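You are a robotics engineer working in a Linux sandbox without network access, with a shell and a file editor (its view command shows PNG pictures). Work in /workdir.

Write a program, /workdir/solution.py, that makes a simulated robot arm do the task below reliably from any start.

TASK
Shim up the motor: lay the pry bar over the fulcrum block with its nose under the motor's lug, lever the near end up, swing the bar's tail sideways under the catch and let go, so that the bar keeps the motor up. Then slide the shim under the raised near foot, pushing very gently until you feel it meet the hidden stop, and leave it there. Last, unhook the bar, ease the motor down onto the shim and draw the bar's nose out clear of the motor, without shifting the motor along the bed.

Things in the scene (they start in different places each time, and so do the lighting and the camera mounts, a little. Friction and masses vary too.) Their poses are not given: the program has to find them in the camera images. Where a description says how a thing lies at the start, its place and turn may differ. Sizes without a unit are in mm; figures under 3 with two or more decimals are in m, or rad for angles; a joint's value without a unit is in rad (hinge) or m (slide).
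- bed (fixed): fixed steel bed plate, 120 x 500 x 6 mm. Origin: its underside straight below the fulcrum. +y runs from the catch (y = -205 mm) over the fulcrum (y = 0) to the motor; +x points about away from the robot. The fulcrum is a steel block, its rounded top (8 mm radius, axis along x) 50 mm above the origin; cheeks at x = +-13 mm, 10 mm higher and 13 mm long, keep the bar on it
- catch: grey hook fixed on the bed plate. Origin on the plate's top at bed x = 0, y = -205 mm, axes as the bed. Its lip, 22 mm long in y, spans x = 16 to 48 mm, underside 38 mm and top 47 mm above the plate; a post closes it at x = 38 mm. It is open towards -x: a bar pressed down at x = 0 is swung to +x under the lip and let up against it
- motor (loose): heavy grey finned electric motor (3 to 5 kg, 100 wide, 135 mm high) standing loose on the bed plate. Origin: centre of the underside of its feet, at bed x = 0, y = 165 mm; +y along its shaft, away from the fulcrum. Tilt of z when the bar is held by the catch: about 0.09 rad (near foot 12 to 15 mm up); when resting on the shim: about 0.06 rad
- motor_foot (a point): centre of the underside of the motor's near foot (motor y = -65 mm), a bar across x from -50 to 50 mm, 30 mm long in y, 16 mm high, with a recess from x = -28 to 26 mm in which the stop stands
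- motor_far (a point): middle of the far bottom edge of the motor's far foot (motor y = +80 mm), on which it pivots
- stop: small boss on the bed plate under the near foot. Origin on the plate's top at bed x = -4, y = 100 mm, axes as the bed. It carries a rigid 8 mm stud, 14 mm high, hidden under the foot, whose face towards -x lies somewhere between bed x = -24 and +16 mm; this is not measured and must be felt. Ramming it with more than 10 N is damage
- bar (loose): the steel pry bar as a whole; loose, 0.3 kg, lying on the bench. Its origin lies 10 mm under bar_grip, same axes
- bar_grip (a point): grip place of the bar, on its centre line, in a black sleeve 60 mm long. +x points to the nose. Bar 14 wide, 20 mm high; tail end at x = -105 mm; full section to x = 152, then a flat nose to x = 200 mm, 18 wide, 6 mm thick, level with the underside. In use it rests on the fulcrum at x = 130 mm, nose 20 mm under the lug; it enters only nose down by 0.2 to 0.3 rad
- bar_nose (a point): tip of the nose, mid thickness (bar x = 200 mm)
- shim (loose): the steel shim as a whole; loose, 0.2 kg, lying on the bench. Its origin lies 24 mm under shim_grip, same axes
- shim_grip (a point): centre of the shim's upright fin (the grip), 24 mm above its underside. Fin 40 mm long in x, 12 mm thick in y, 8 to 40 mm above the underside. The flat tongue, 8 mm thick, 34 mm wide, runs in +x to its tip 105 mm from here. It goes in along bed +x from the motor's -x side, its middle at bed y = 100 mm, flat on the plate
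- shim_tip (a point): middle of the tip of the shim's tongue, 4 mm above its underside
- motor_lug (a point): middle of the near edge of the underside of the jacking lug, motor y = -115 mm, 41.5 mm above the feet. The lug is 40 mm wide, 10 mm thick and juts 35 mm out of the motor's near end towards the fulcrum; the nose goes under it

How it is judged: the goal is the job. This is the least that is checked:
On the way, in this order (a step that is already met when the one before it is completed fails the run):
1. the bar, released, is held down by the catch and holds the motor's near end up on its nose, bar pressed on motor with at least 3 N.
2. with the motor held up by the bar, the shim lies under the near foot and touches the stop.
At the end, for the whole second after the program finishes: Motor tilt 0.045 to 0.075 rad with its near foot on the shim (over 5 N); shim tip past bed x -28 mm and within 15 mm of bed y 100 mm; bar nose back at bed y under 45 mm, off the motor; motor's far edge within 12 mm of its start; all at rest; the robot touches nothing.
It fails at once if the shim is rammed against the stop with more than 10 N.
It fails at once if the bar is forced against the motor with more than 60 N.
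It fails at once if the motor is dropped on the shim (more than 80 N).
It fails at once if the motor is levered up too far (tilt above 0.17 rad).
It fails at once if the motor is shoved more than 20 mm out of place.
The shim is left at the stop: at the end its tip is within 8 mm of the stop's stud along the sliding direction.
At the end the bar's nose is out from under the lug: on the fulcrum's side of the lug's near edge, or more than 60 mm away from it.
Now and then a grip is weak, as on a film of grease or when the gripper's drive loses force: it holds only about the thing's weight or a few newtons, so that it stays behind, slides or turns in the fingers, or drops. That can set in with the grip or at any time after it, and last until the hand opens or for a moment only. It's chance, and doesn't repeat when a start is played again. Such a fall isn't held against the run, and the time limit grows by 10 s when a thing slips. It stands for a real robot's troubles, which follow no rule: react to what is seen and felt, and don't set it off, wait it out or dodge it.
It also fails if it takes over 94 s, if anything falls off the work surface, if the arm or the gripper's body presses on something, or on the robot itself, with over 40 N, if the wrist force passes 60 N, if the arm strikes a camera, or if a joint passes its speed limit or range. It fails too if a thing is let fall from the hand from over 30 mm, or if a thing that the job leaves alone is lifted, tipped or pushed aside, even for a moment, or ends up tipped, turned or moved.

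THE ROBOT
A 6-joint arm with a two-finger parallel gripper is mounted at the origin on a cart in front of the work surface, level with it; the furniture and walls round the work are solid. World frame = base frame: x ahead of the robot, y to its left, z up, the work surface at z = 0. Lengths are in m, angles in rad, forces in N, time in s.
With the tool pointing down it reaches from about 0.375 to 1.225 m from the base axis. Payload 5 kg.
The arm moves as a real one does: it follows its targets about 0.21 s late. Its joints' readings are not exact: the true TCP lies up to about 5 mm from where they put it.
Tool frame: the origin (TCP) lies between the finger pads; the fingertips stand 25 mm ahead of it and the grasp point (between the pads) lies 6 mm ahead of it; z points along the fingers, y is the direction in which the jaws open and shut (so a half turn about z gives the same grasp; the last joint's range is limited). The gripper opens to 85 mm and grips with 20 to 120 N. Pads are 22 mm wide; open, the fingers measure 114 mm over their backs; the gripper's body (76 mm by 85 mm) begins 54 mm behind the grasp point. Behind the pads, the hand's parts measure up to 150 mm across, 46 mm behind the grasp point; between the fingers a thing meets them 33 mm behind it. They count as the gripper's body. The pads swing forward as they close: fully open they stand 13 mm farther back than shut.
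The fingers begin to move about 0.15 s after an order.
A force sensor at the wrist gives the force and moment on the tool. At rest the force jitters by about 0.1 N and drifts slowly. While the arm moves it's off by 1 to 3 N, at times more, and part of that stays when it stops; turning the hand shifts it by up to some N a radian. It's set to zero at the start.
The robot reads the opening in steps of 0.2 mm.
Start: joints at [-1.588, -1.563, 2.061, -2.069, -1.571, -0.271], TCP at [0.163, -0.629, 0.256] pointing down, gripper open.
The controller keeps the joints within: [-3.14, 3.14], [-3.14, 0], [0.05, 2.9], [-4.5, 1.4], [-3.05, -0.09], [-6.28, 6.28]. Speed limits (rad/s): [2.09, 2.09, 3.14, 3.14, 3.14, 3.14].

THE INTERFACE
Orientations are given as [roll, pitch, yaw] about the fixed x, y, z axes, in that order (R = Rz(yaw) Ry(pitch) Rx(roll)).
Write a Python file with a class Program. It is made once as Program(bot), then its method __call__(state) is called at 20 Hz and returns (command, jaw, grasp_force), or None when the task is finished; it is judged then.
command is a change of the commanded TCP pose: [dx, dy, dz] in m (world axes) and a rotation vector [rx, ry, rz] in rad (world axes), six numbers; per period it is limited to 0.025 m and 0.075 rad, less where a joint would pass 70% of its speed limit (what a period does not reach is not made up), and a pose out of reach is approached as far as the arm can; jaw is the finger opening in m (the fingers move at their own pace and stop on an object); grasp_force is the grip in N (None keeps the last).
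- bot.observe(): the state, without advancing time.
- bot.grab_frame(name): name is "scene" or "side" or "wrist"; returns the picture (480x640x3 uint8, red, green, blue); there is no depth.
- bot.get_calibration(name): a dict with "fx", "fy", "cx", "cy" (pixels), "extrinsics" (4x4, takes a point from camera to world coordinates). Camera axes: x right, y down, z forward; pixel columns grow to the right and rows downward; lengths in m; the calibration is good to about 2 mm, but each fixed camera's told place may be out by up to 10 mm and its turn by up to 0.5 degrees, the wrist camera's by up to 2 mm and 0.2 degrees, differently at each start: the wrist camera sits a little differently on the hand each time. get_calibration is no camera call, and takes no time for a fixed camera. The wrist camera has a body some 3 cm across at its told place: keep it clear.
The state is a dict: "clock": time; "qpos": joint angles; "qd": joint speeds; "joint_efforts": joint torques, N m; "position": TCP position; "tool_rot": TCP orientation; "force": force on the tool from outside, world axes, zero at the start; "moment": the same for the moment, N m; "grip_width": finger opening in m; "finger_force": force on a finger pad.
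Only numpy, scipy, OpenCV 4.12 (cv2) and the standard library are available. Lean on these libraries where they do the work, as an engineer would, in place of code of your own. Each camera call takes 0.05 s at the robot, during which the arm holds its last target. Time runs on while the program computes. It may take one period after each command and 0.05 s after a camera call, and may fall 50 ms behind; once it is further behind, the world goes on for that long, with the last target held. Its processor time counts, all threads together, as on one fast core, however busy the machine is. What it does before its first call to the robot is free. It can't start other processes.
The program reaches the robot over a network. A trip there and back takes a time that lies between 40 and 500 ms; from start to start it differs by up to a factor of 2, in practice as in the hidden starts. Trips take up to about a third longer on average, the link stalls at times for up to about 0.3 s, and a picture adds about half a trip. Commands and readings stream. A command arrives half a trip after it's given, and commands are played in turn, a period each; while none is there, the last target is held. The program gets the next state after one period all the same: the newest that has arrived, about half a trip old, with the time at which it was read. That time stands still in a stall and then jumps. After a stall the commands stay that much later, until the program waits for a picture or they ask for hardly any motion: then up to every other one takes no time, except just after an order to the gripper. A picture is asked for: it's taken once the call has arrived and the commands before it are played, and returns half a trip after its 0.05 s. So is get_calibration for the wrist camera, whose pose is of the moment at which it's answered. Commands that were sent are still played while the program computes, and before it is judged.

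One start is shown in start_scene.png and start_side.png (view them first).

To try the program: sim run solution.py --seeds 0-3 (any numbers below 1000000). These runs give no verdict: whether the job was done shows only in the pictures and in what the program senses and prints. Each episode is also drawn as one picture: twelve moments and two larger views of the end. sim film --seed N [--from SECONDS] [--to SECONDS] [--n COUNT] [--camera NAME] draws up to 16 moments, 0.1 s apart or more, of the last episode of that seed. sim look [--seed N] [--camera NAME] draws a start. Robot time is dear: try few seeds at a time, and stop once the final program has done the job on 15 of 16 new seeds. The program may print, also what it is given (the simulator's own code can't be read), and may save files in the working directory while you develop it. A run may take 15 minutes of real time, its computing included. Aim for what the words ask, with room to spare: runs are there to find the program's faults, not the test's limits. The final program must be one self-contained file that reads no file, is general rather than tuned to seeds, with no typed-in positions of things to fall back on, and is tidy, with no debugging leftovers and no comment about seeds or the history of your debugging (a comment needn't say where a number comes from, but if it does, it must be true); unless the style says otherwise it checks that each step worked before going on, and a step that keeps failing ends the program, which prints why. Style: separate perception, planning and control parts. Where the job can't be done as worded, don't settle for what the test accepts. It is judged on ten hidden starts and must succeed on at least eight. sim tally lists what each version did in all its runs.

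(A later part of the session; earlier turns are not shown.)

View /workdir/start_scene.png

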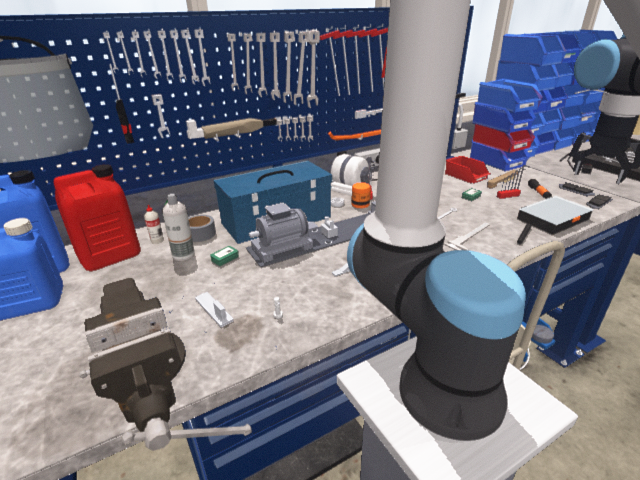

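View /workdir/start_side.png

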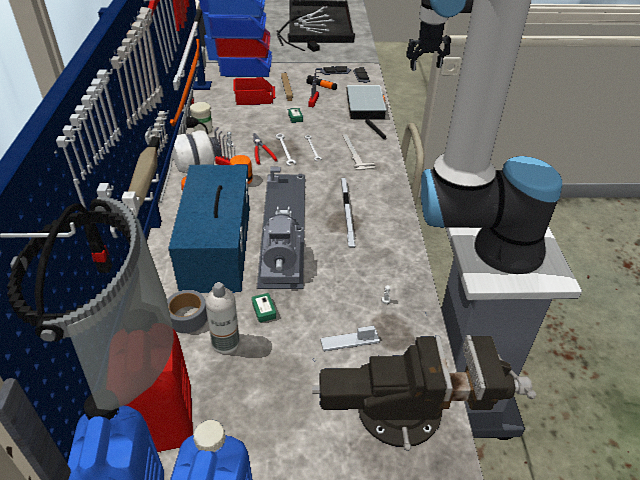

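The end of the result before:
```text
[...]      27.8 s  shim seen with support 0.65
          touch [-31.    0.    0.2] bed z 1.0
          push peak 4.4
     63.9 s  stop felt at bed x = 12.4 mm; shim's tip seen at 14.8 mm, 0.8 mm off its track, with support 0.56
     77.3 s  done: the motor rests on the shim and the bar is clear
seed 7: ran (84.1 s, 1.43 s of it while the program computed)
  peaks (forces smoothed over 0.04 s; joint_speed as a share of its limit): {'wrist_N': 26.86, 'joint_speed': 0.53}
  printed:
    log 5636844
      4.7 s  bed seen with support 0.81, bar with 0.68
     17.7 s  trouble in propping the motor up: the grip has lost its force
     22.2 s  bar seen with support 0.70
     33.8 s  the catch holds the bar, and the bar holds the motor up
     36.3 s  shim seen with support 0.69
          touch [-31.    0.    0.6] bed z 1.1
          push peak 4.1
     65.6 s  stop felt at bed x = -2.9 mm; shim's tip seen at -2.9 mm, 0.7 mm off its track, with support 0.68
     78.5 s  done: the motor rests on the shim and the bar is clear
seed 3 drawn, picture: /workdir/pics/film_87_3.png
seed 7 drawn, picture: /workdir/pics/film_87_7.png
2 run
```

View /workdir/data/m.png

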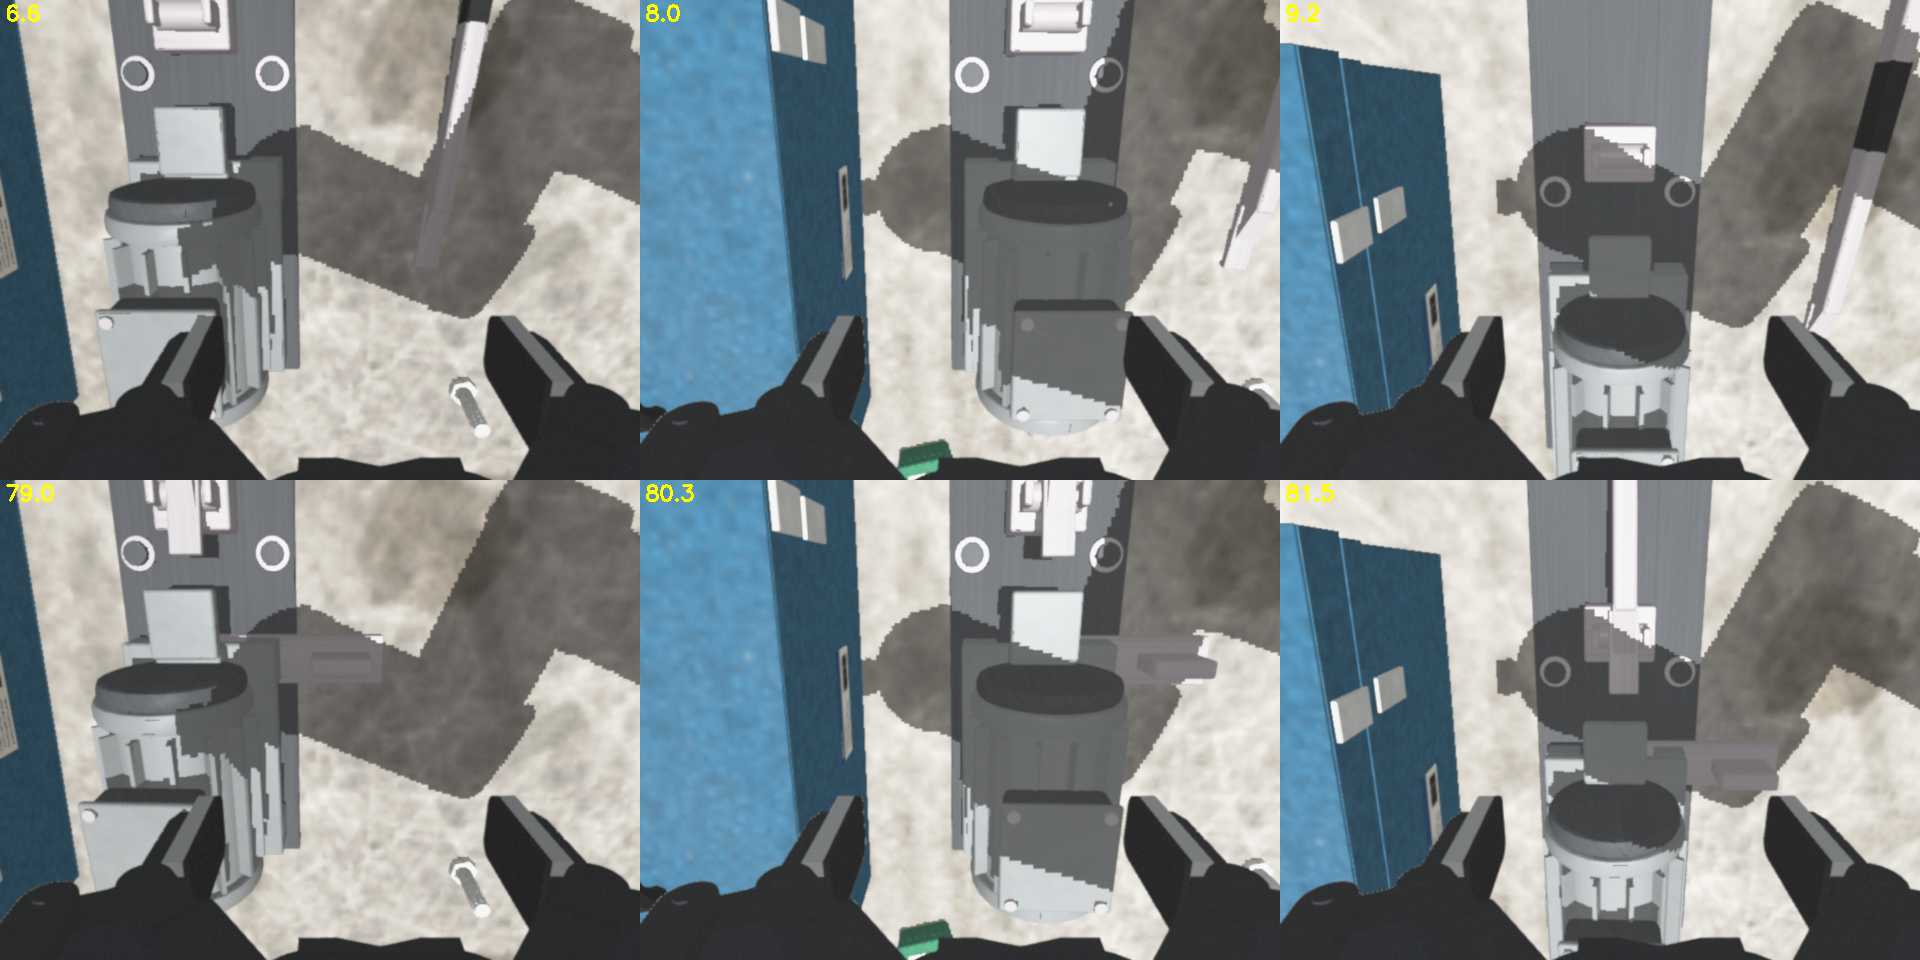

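```bash
cd /workdir; cat > dev/t5.py <<'E'
exec(open('dev/t3.py').read())
from scipy.optimize import least_squares as ls
S,V=load('5623885');bed=bedof(V);A,B=V[4:6];a,b=V[-3:-1]
def tri(*o): return ls(lambda X:np.concatenate([v.project(apply(bed,X))-p for v,p in o]),[0,.1,.05]).x
def at(v,p,z): return np.r_[ls(lambda X:v.project(apply(bed,[*X,z]))-p,[0,.1]).x,z]
b1=tri((A,(106,323)),(B,(387,324)));l1=tri((A,(155,108)),(B,(376,110)));l2=tri((A,(221,108)),(B,(444,110)))
obs=[(b1,a,(89,335)),(b1,b,(374,337)),(l1,a,(144,110)),(l1,b,(373,112)),(l2,a,(214,110)),(l2,b,(443,113))]+[(at(B,p,b1[2]),b,q) for p,q in(((482,324),(472,338)),((382,414),(370,426)),((472,414),(461,427)))]
print(b1,l1,l2);F=shift(0,.245,.006)
r=ls(lambda x:np.concatenate([v.project(apply(bed@F@pose(x[:3],*x[3:])@inverse(F),X))-p for X,v,p in obs]),np.zeros(6));print(r.x[:3]*1e3,r.x[3:],r.fun.std())
print('bolt',tri((A,(482,430)),(V[6],(540,470))))
S,V2=load('5636844');pics(V2[4:7]+V2[-3:],3,1);tr(S,bedof(V2),16.8,18.8,2)
E
python3 dev/t5.py; sim film --seed 3 --from 66 --to 77 --n 4 --camera side
```

View /workdir/data/m.png

```text
[0.02  0.144 0.142] [0.018 0.051 0.054] [-0.022  0.051  0.057]
[ 2.391 -0.689  2.51 ] [-0.032  0.032 -0.006] 0.9699840115467939
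bolt [-0.314  0.501 -0.203]
16.82 fulc [-0.6 -7.8 55. ] tail [  -0.6 -224.1  117.1] [0.001 0.28  1.571] F [ 0.5  0.2 -2.7] M [ 0.79 -0.01 -0.01] 11.5 97.8
16.90 fulc [-0.6 -5.2 54.2] tail [  -0.6 -221.4  116.3] [0.001 0.28  1.571] F [-0.2 -0.2 -2.9] M [ 0.8   0.   -0.01] 11.5 97.8
17.02 fulc [-0.7 -3.  53.6] tail [  -0.6 -219.3  115.7] [0.001 0.28  1.571] F [ 0.1 -0.2 -2.9] M [ 0.8  -0.   -0.01] 11.5 97.8
17.10 fulc [-0.6 -2.3 53.4] tail [  -0.6 -218.6  115.5] [0.001 0.28  1.571] F [ 0.1  0.  -3.1] M [ 0.78  0.   -0.  ] 11.5 97.8
17.37 fulc [-0.6 -1.7 53.2] tail [  -0.6 -218.   115.4] [0.001 0.28  1.571] F [ 0.  -0.2 -2.9] M [ 0.77 -0.01  0.  ] 11.5 97.8
17.47 fulc [-0.6 -1.7 53.2] tail [  -0.6 -218.   115.2] [0.001 0.279 1.571] F [ 0.  -0.3 -3.1] M [ 0.77  0.   -0.01] 11.5 97.8
17.57 fulc [-0.6 -1.7 53.1] tail [  -0.6 -218.3  114.1] [0.001 0.275 1.571] F [ 0.1  0.1 -2.8] M [ 0.77  0.   -0.  ] 11.5 97.8
17.68 fulc [-0.6 -1.8 52.8] tail [  -0.6 -219.   111.3] [0.001 0.263 1.571] F [ 0.2 -0.3 -2.8] M [ 0.76  0.   -0.01] 12.0 79.7
17.77 fulc [-0.6 -2.1 52.3] tail [  -0.5 -220.4  106.6] [0.001 0.244 1.571] F [ 0.2  0.6 -1.9] M [ 0.56 -0.   -0.01] 13.4 21.0
17.87 fulc [-0.4 -2.4 51.9] tail [  -0.4 -221.9  101.4] [0.    0.222 1.571] F [-0.6  0.2  0.9] M [ 0.46  0.16 -0.02] 13.4 19.1
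17.98 fulc [-0.4 -2.8 51.5] tail [  -0.4 -223.3   96.6] [0.    0.202 1.571] F [-0.1  0.2  1.8] M [ 0.43  0.2  -0.  ] 13.4 21.2
18.06 fulc [-0.4 -3.  51.3] tail [  -0.4 -223.7   94.8] [0.    0.194 1.571] F [-0.5  0.4  2.1] M [0.42 0.23 0.  ] 13.4 22.0
18.17 fulc [-0.3 -3.  51.3] tail [  -0.4 -224.    93.7] [-0.     0.19   1.571] F [-0.7  0.6  2.3] M [ 0.4   0.21 -0.01] 13.4 21.3
18.26 fulc [-0.3 -3.  51.3] tail [  -0.3 -224.    93.3] [-0.     0.188  1.571] F [-0.9  0.8  2.9] M [ 0.43  0.27 -0.01] 13.4 21.4
18.37 fulc [-0.4 -2.9 51.5] tail [  -0.4 -224.1   92.9] [-0.     0.185  1.571] F [-1.2  1.5  2.7] M [ 0.6   0.28 -0.  ] 13.4 21.4
18.46 fulc [-0.4 -2.9 51.9] tail [  -0.4 -224.2   92.4] [-0.     0.181  1.571] F [-0.9  2.3  1.9] M [ 0.78  0.21 -0.02] 13.4 21.3
18.57 fulc [-0.4 -2.7 52.5] tail [  -0.4 -224.3   91.8] [-0.     0.176  1.571] F [-0.7  3.7  1.2] M [ 1.11  0.12 -0.01] 13.4 21.3
18.68 fulc [-0.5 -2.7 52.8] tail [  -0.4 -224.3   91.4] [0.    0.172 1.571] F [-0.3  4.4  1. ] M [ 1.33  0.09 -0.01] 13.4 21.3
18.77 fulc [-0.5 -2.6 53. ] tail [  -0.4 -224.4   91.2] [0.    0.171 1.571] F [-0.2  4.5  1. ] M [ 1.35  0.04 -0.  ] 13.4 21.3
picture: /workdir/pics/part_2_3.png
```

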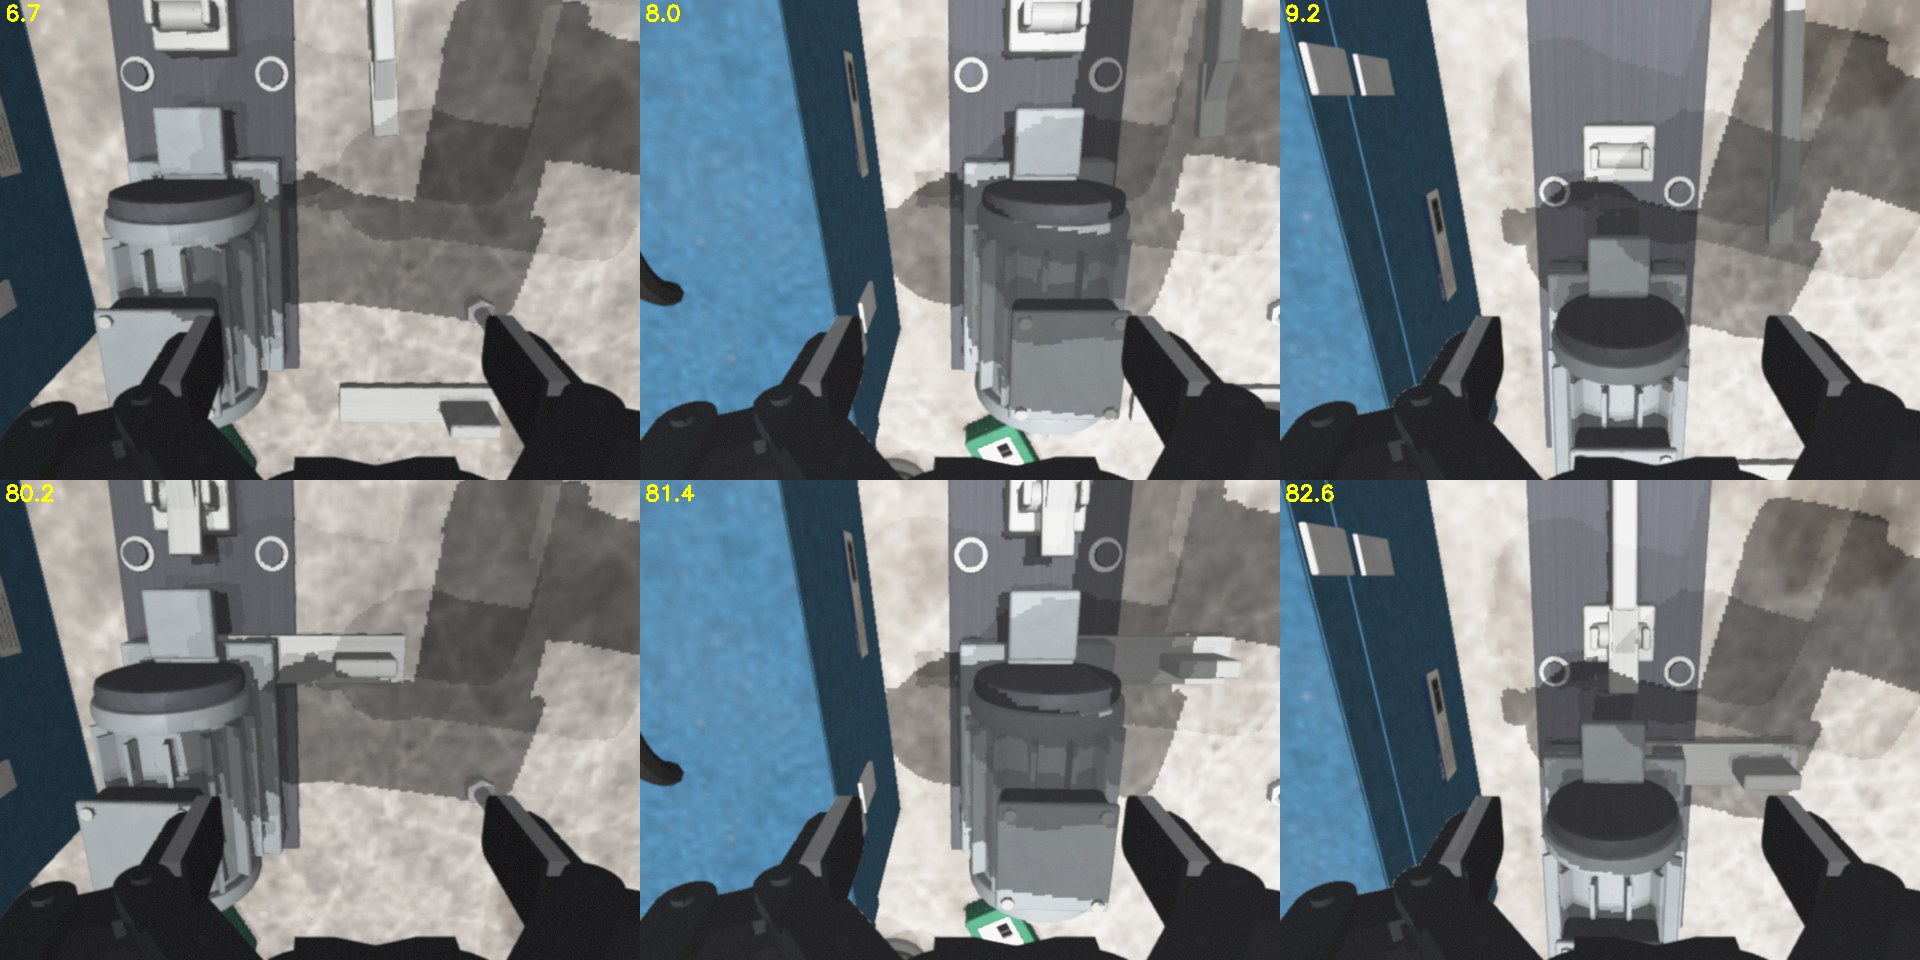

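```bash
cd /workdir; cp dev/z_log.py dev/z_log_base.py; cat >> dev/z_log.py <<'E'
def extra(s):
    Y=lambda x,y,z,l=0,yaw=np.pi/2:s.bed@pose((x,y,0),yaw=yaw)@hand_over(0,z,l)
    for T in (Y(0,.15,.21),Y(-.1,.165,.17,.35,0),Y(-.01,-.03,.13,.75),Y(0,.15,.21)): yield from s.view_from(T)
E
bash dev/mk; sim run dev/logged.py --seeds 0 | grep -v '^      .*p-\?0'; python3 -c "
exec(open('dev/t3.py').read())
S,V=load('5628638');pics([V[4],V[-4],V[5],V[-3],V[6],V[-2]],2,1.4);print(cv2.phaseCorrelate(*[v.log[200:400,260:420,1].astype(float) for v in (V[-4],V[-1])]))"; cp data/log_5628638.pkl data/log_tilt.pkl
```

View /workdir/data/m.png

```text
seed 0: ran (81.02 s, 0.78 s of it while the program computed)
  peaks (forces smoothed over 0.04 s; joint_speed as a share of its limit): {'wrist_N': 25.29, 'joint_speed': 0.51}
  printed:
    log 5628638
      4.4 s  bed seen with support 0.70, bar with 0.71
     30.6 s  the catch holds the bar, and the bar holds the motor up
     33.4 s  shim seen with support 0.74
          touch [-31.   -0.    0.2] bed z 0.3
          push peak 3.6
     57.1 s  stop felt at bed x = -16.6 mm; shim's tip seen at -16.2 mm, 1.1 mm off its track, with support 0.64
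     70.0 s  done: the motor rests on the shim and the bar is clear
seed 0 drawn, picture: /workdir/pics/film_88_0.png
1 run
((0.005108464054885076, -0.5628128509527812), 0.8483059001830486)
```

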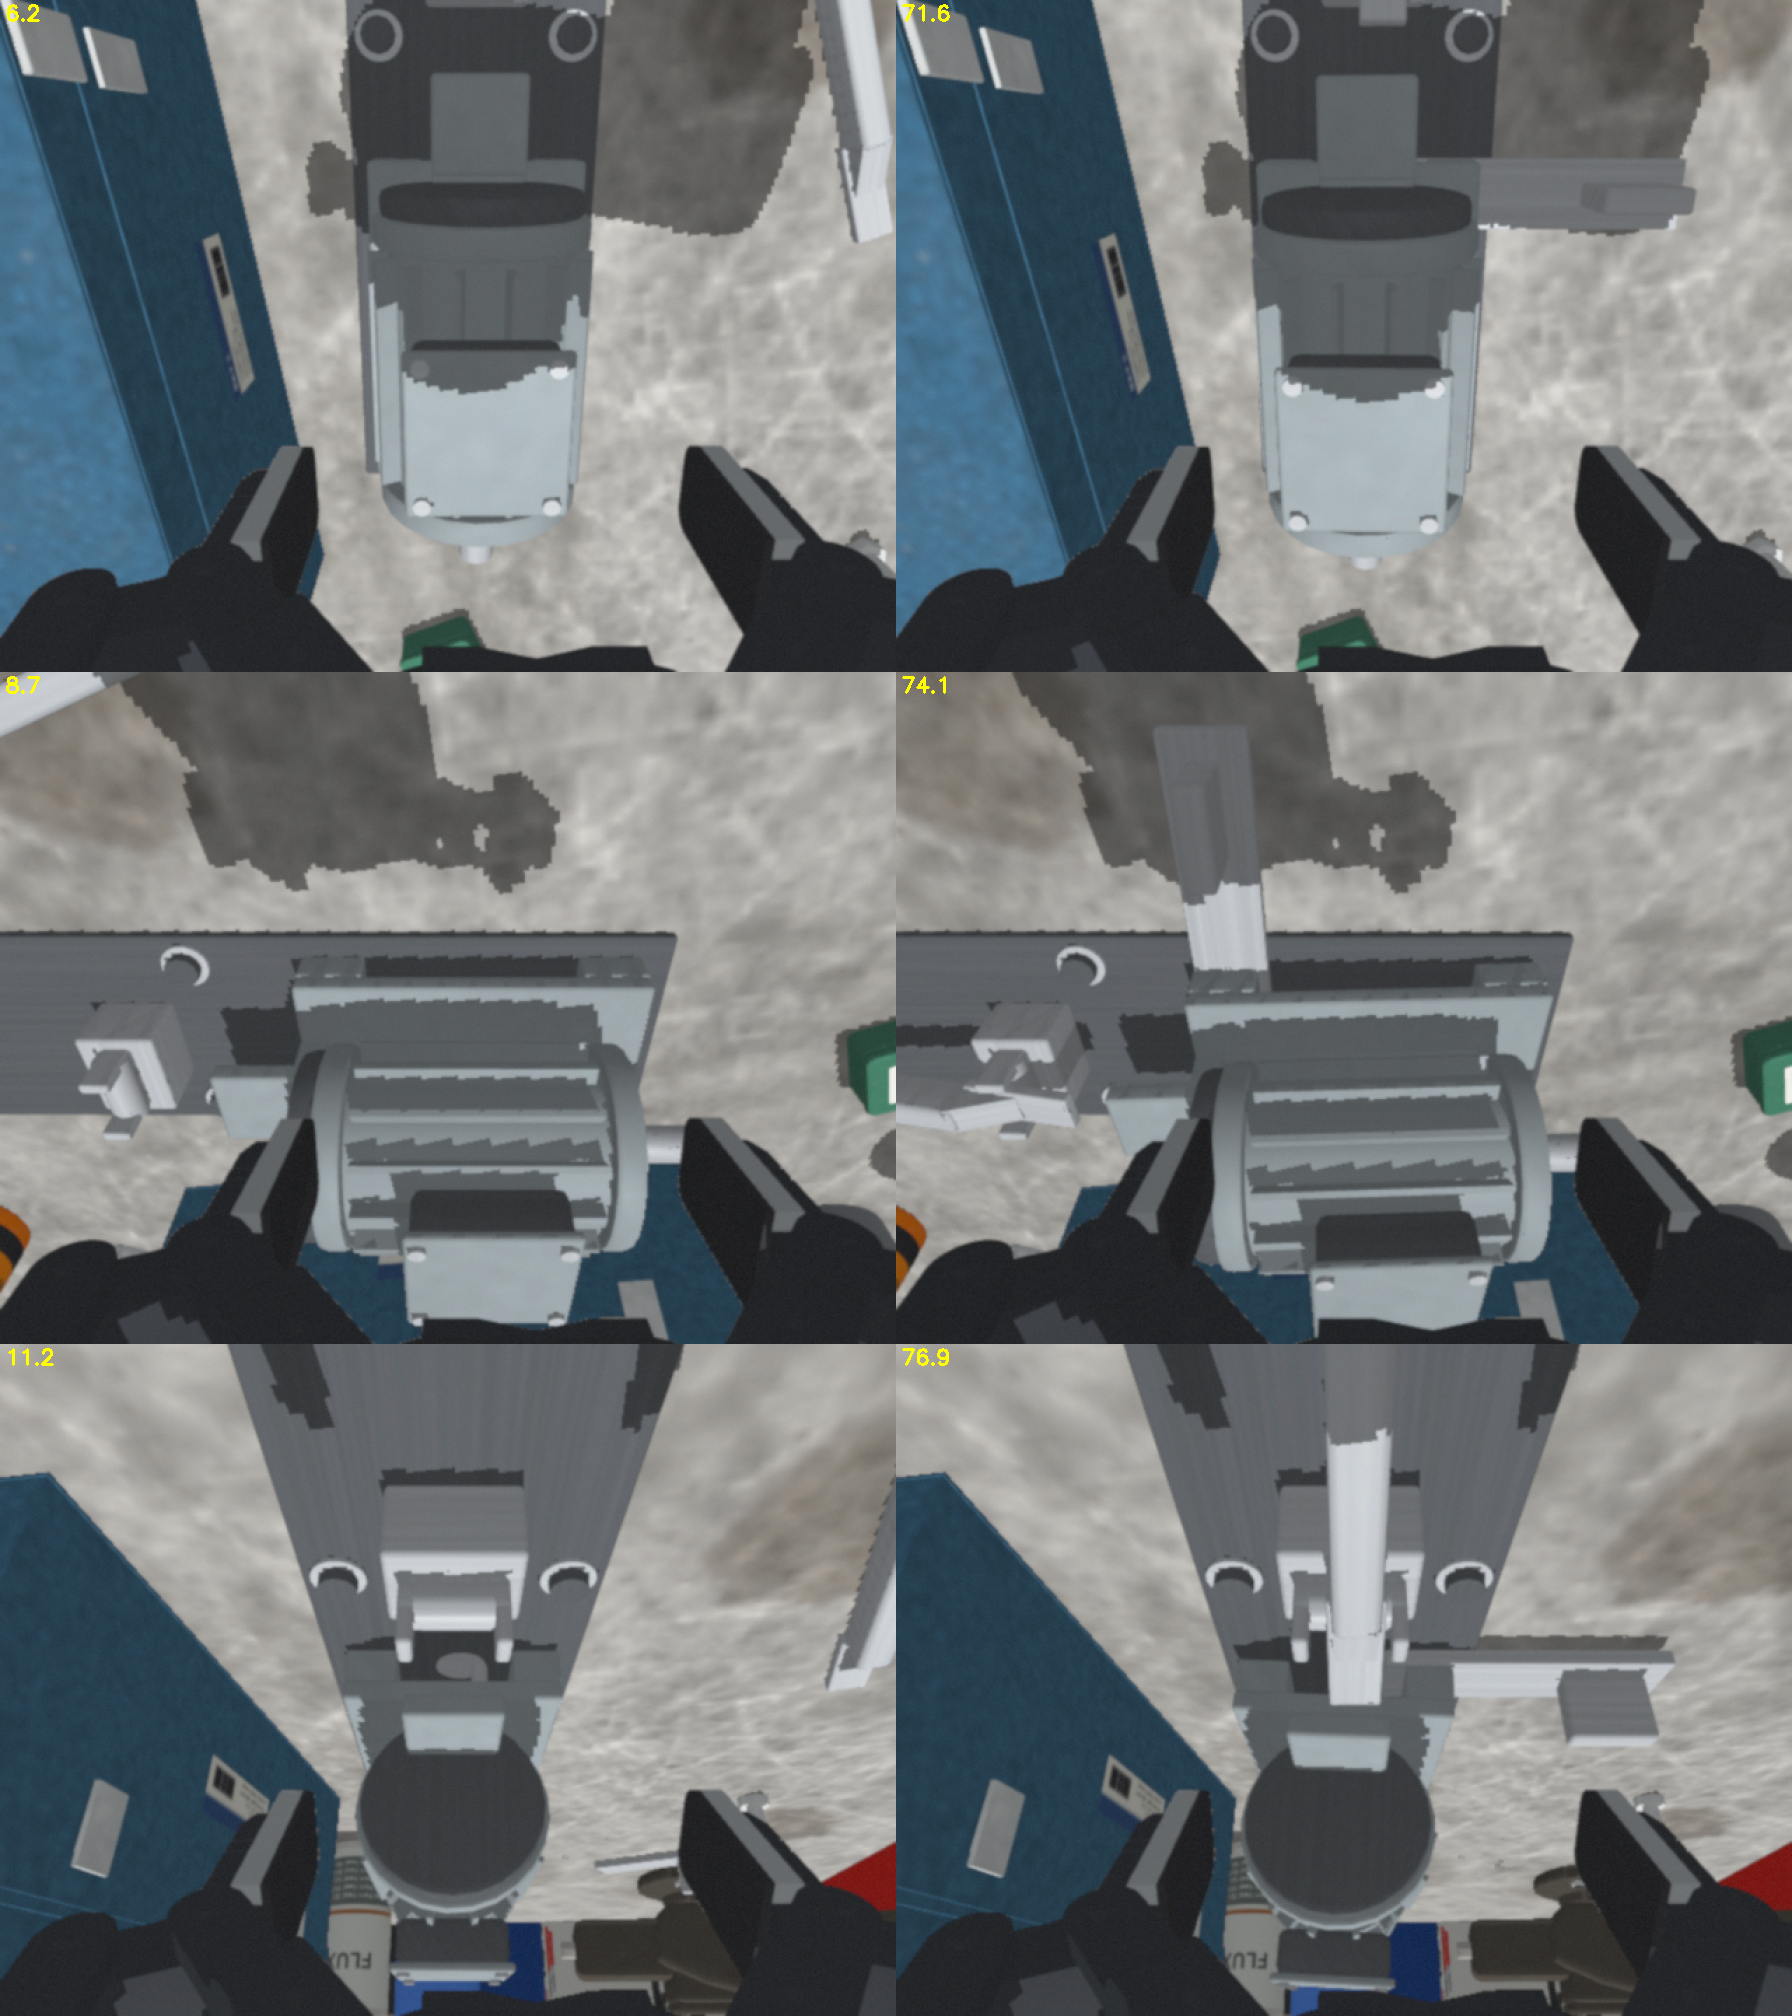

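```bash
cd /workdir; cat > dev/t5.py <<'E'
exec(open('dev/t3.py').read())
from scipy.optimize import least_squares as ls
S,V=load('tilt');bed=bedof(V);B=V[4:7];A=V[-4:-1]
px=lambda p:(np.array(p)+.5)/1.4-.5
P=[{0:((558,371),(539,390)),1:((416,583),(429,612))},{0:((552,508),(533,525)),1:((570,582),(582,607))},{0:((529,73),(521,75)),1:((215,407),(212,426)),2:((503,369),(494,392))},{0:((431,74),(420,75)),2:((403,369),(392,388))},{1:((293,318),(290,335)),2:((563,352),(558,372))}]
X=[ls(lambda X:np.concatenate([B[i].project(apply(bed,X))-px(p[0]) for i,p in o.items()]),[0,.1,.05]).x for o in P]
for i,p,z in((0,((420,369),(396,388)),X[0][2]),(0,((421,507),(402,521)),X[0][2]),(1,((654,316),(656,324)),X[4][2]),(2,((342,352),(336,366)),X[4][2])):
    P.append({i:p});X.append(np.r_[ls(lambda Y:B[i].project(apply(bed,[*Y,z]))-px(p[0]),[0,.1]).x,z])
print(np.array(X)*1e3);F=shift(0,.245,.006)
r=ls(lambda x:np.concatenate([A[i].project(apply(bed@F@pose(x[:3],*x[3:])@inverse(F),Y))-B[i].project(apply(bed,Y))-px(p[1])+px(p[0]) for Y,o in zip(X,P) for i,p in o.items()]),np.zeros(6));print(r.x[:3]*1e3,r.x[3:],r.fun.std())
T=F@pose(r.x[:3],*r.x[3:])@inverse(F)
for c in [(-50,85),(-50,115),(-28,85),(-28,115),(26,115),(50,115),(50,85),(50,215),(50,245),(-50,245)]:print(c,(apply(T,np.r_[c,6]*MM)/MM-[0,0,6]).round(1))
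E
python3 dev/t5.py
```

```text
[[-23.877 144.278 143.264]
 [-24.373 193.856 143.233]
 [-20.531  51.546  58.142]
 [ 17.906  50.97   58.07 ]
 [-50.267  86.024  33.235]
 [ 19.585 144.099 143.264]
 [ 19.943 193.955 143.264]
 [-50.198 244.07   33.235]
 [ 48.682  84.529  33.235]]
[ 0.603 -0.597  1.929] [-0.033  0.042  0.004] 0.7661755890357357
(-50, 85) [-48.5  84.3   9.4]
(-50, 115) [-48.6 114.3   8.4]
(-28, 85) [-26.5  84.4   8.4]
(-28, 115) [-26.7 114.4   7.4]
(26, 115) [ 27.3 114.6   5.2]
(50, 115) [ 51.3 114.7   4.2]
(50, 85) [51.4 84.7  5.2]
(50, 215) [ 50.7 214.6   0.8]
(50, 245) [ 50.6 244.6  -0.2]
(-50, 245) [-49.4 244.2   4. ]
```

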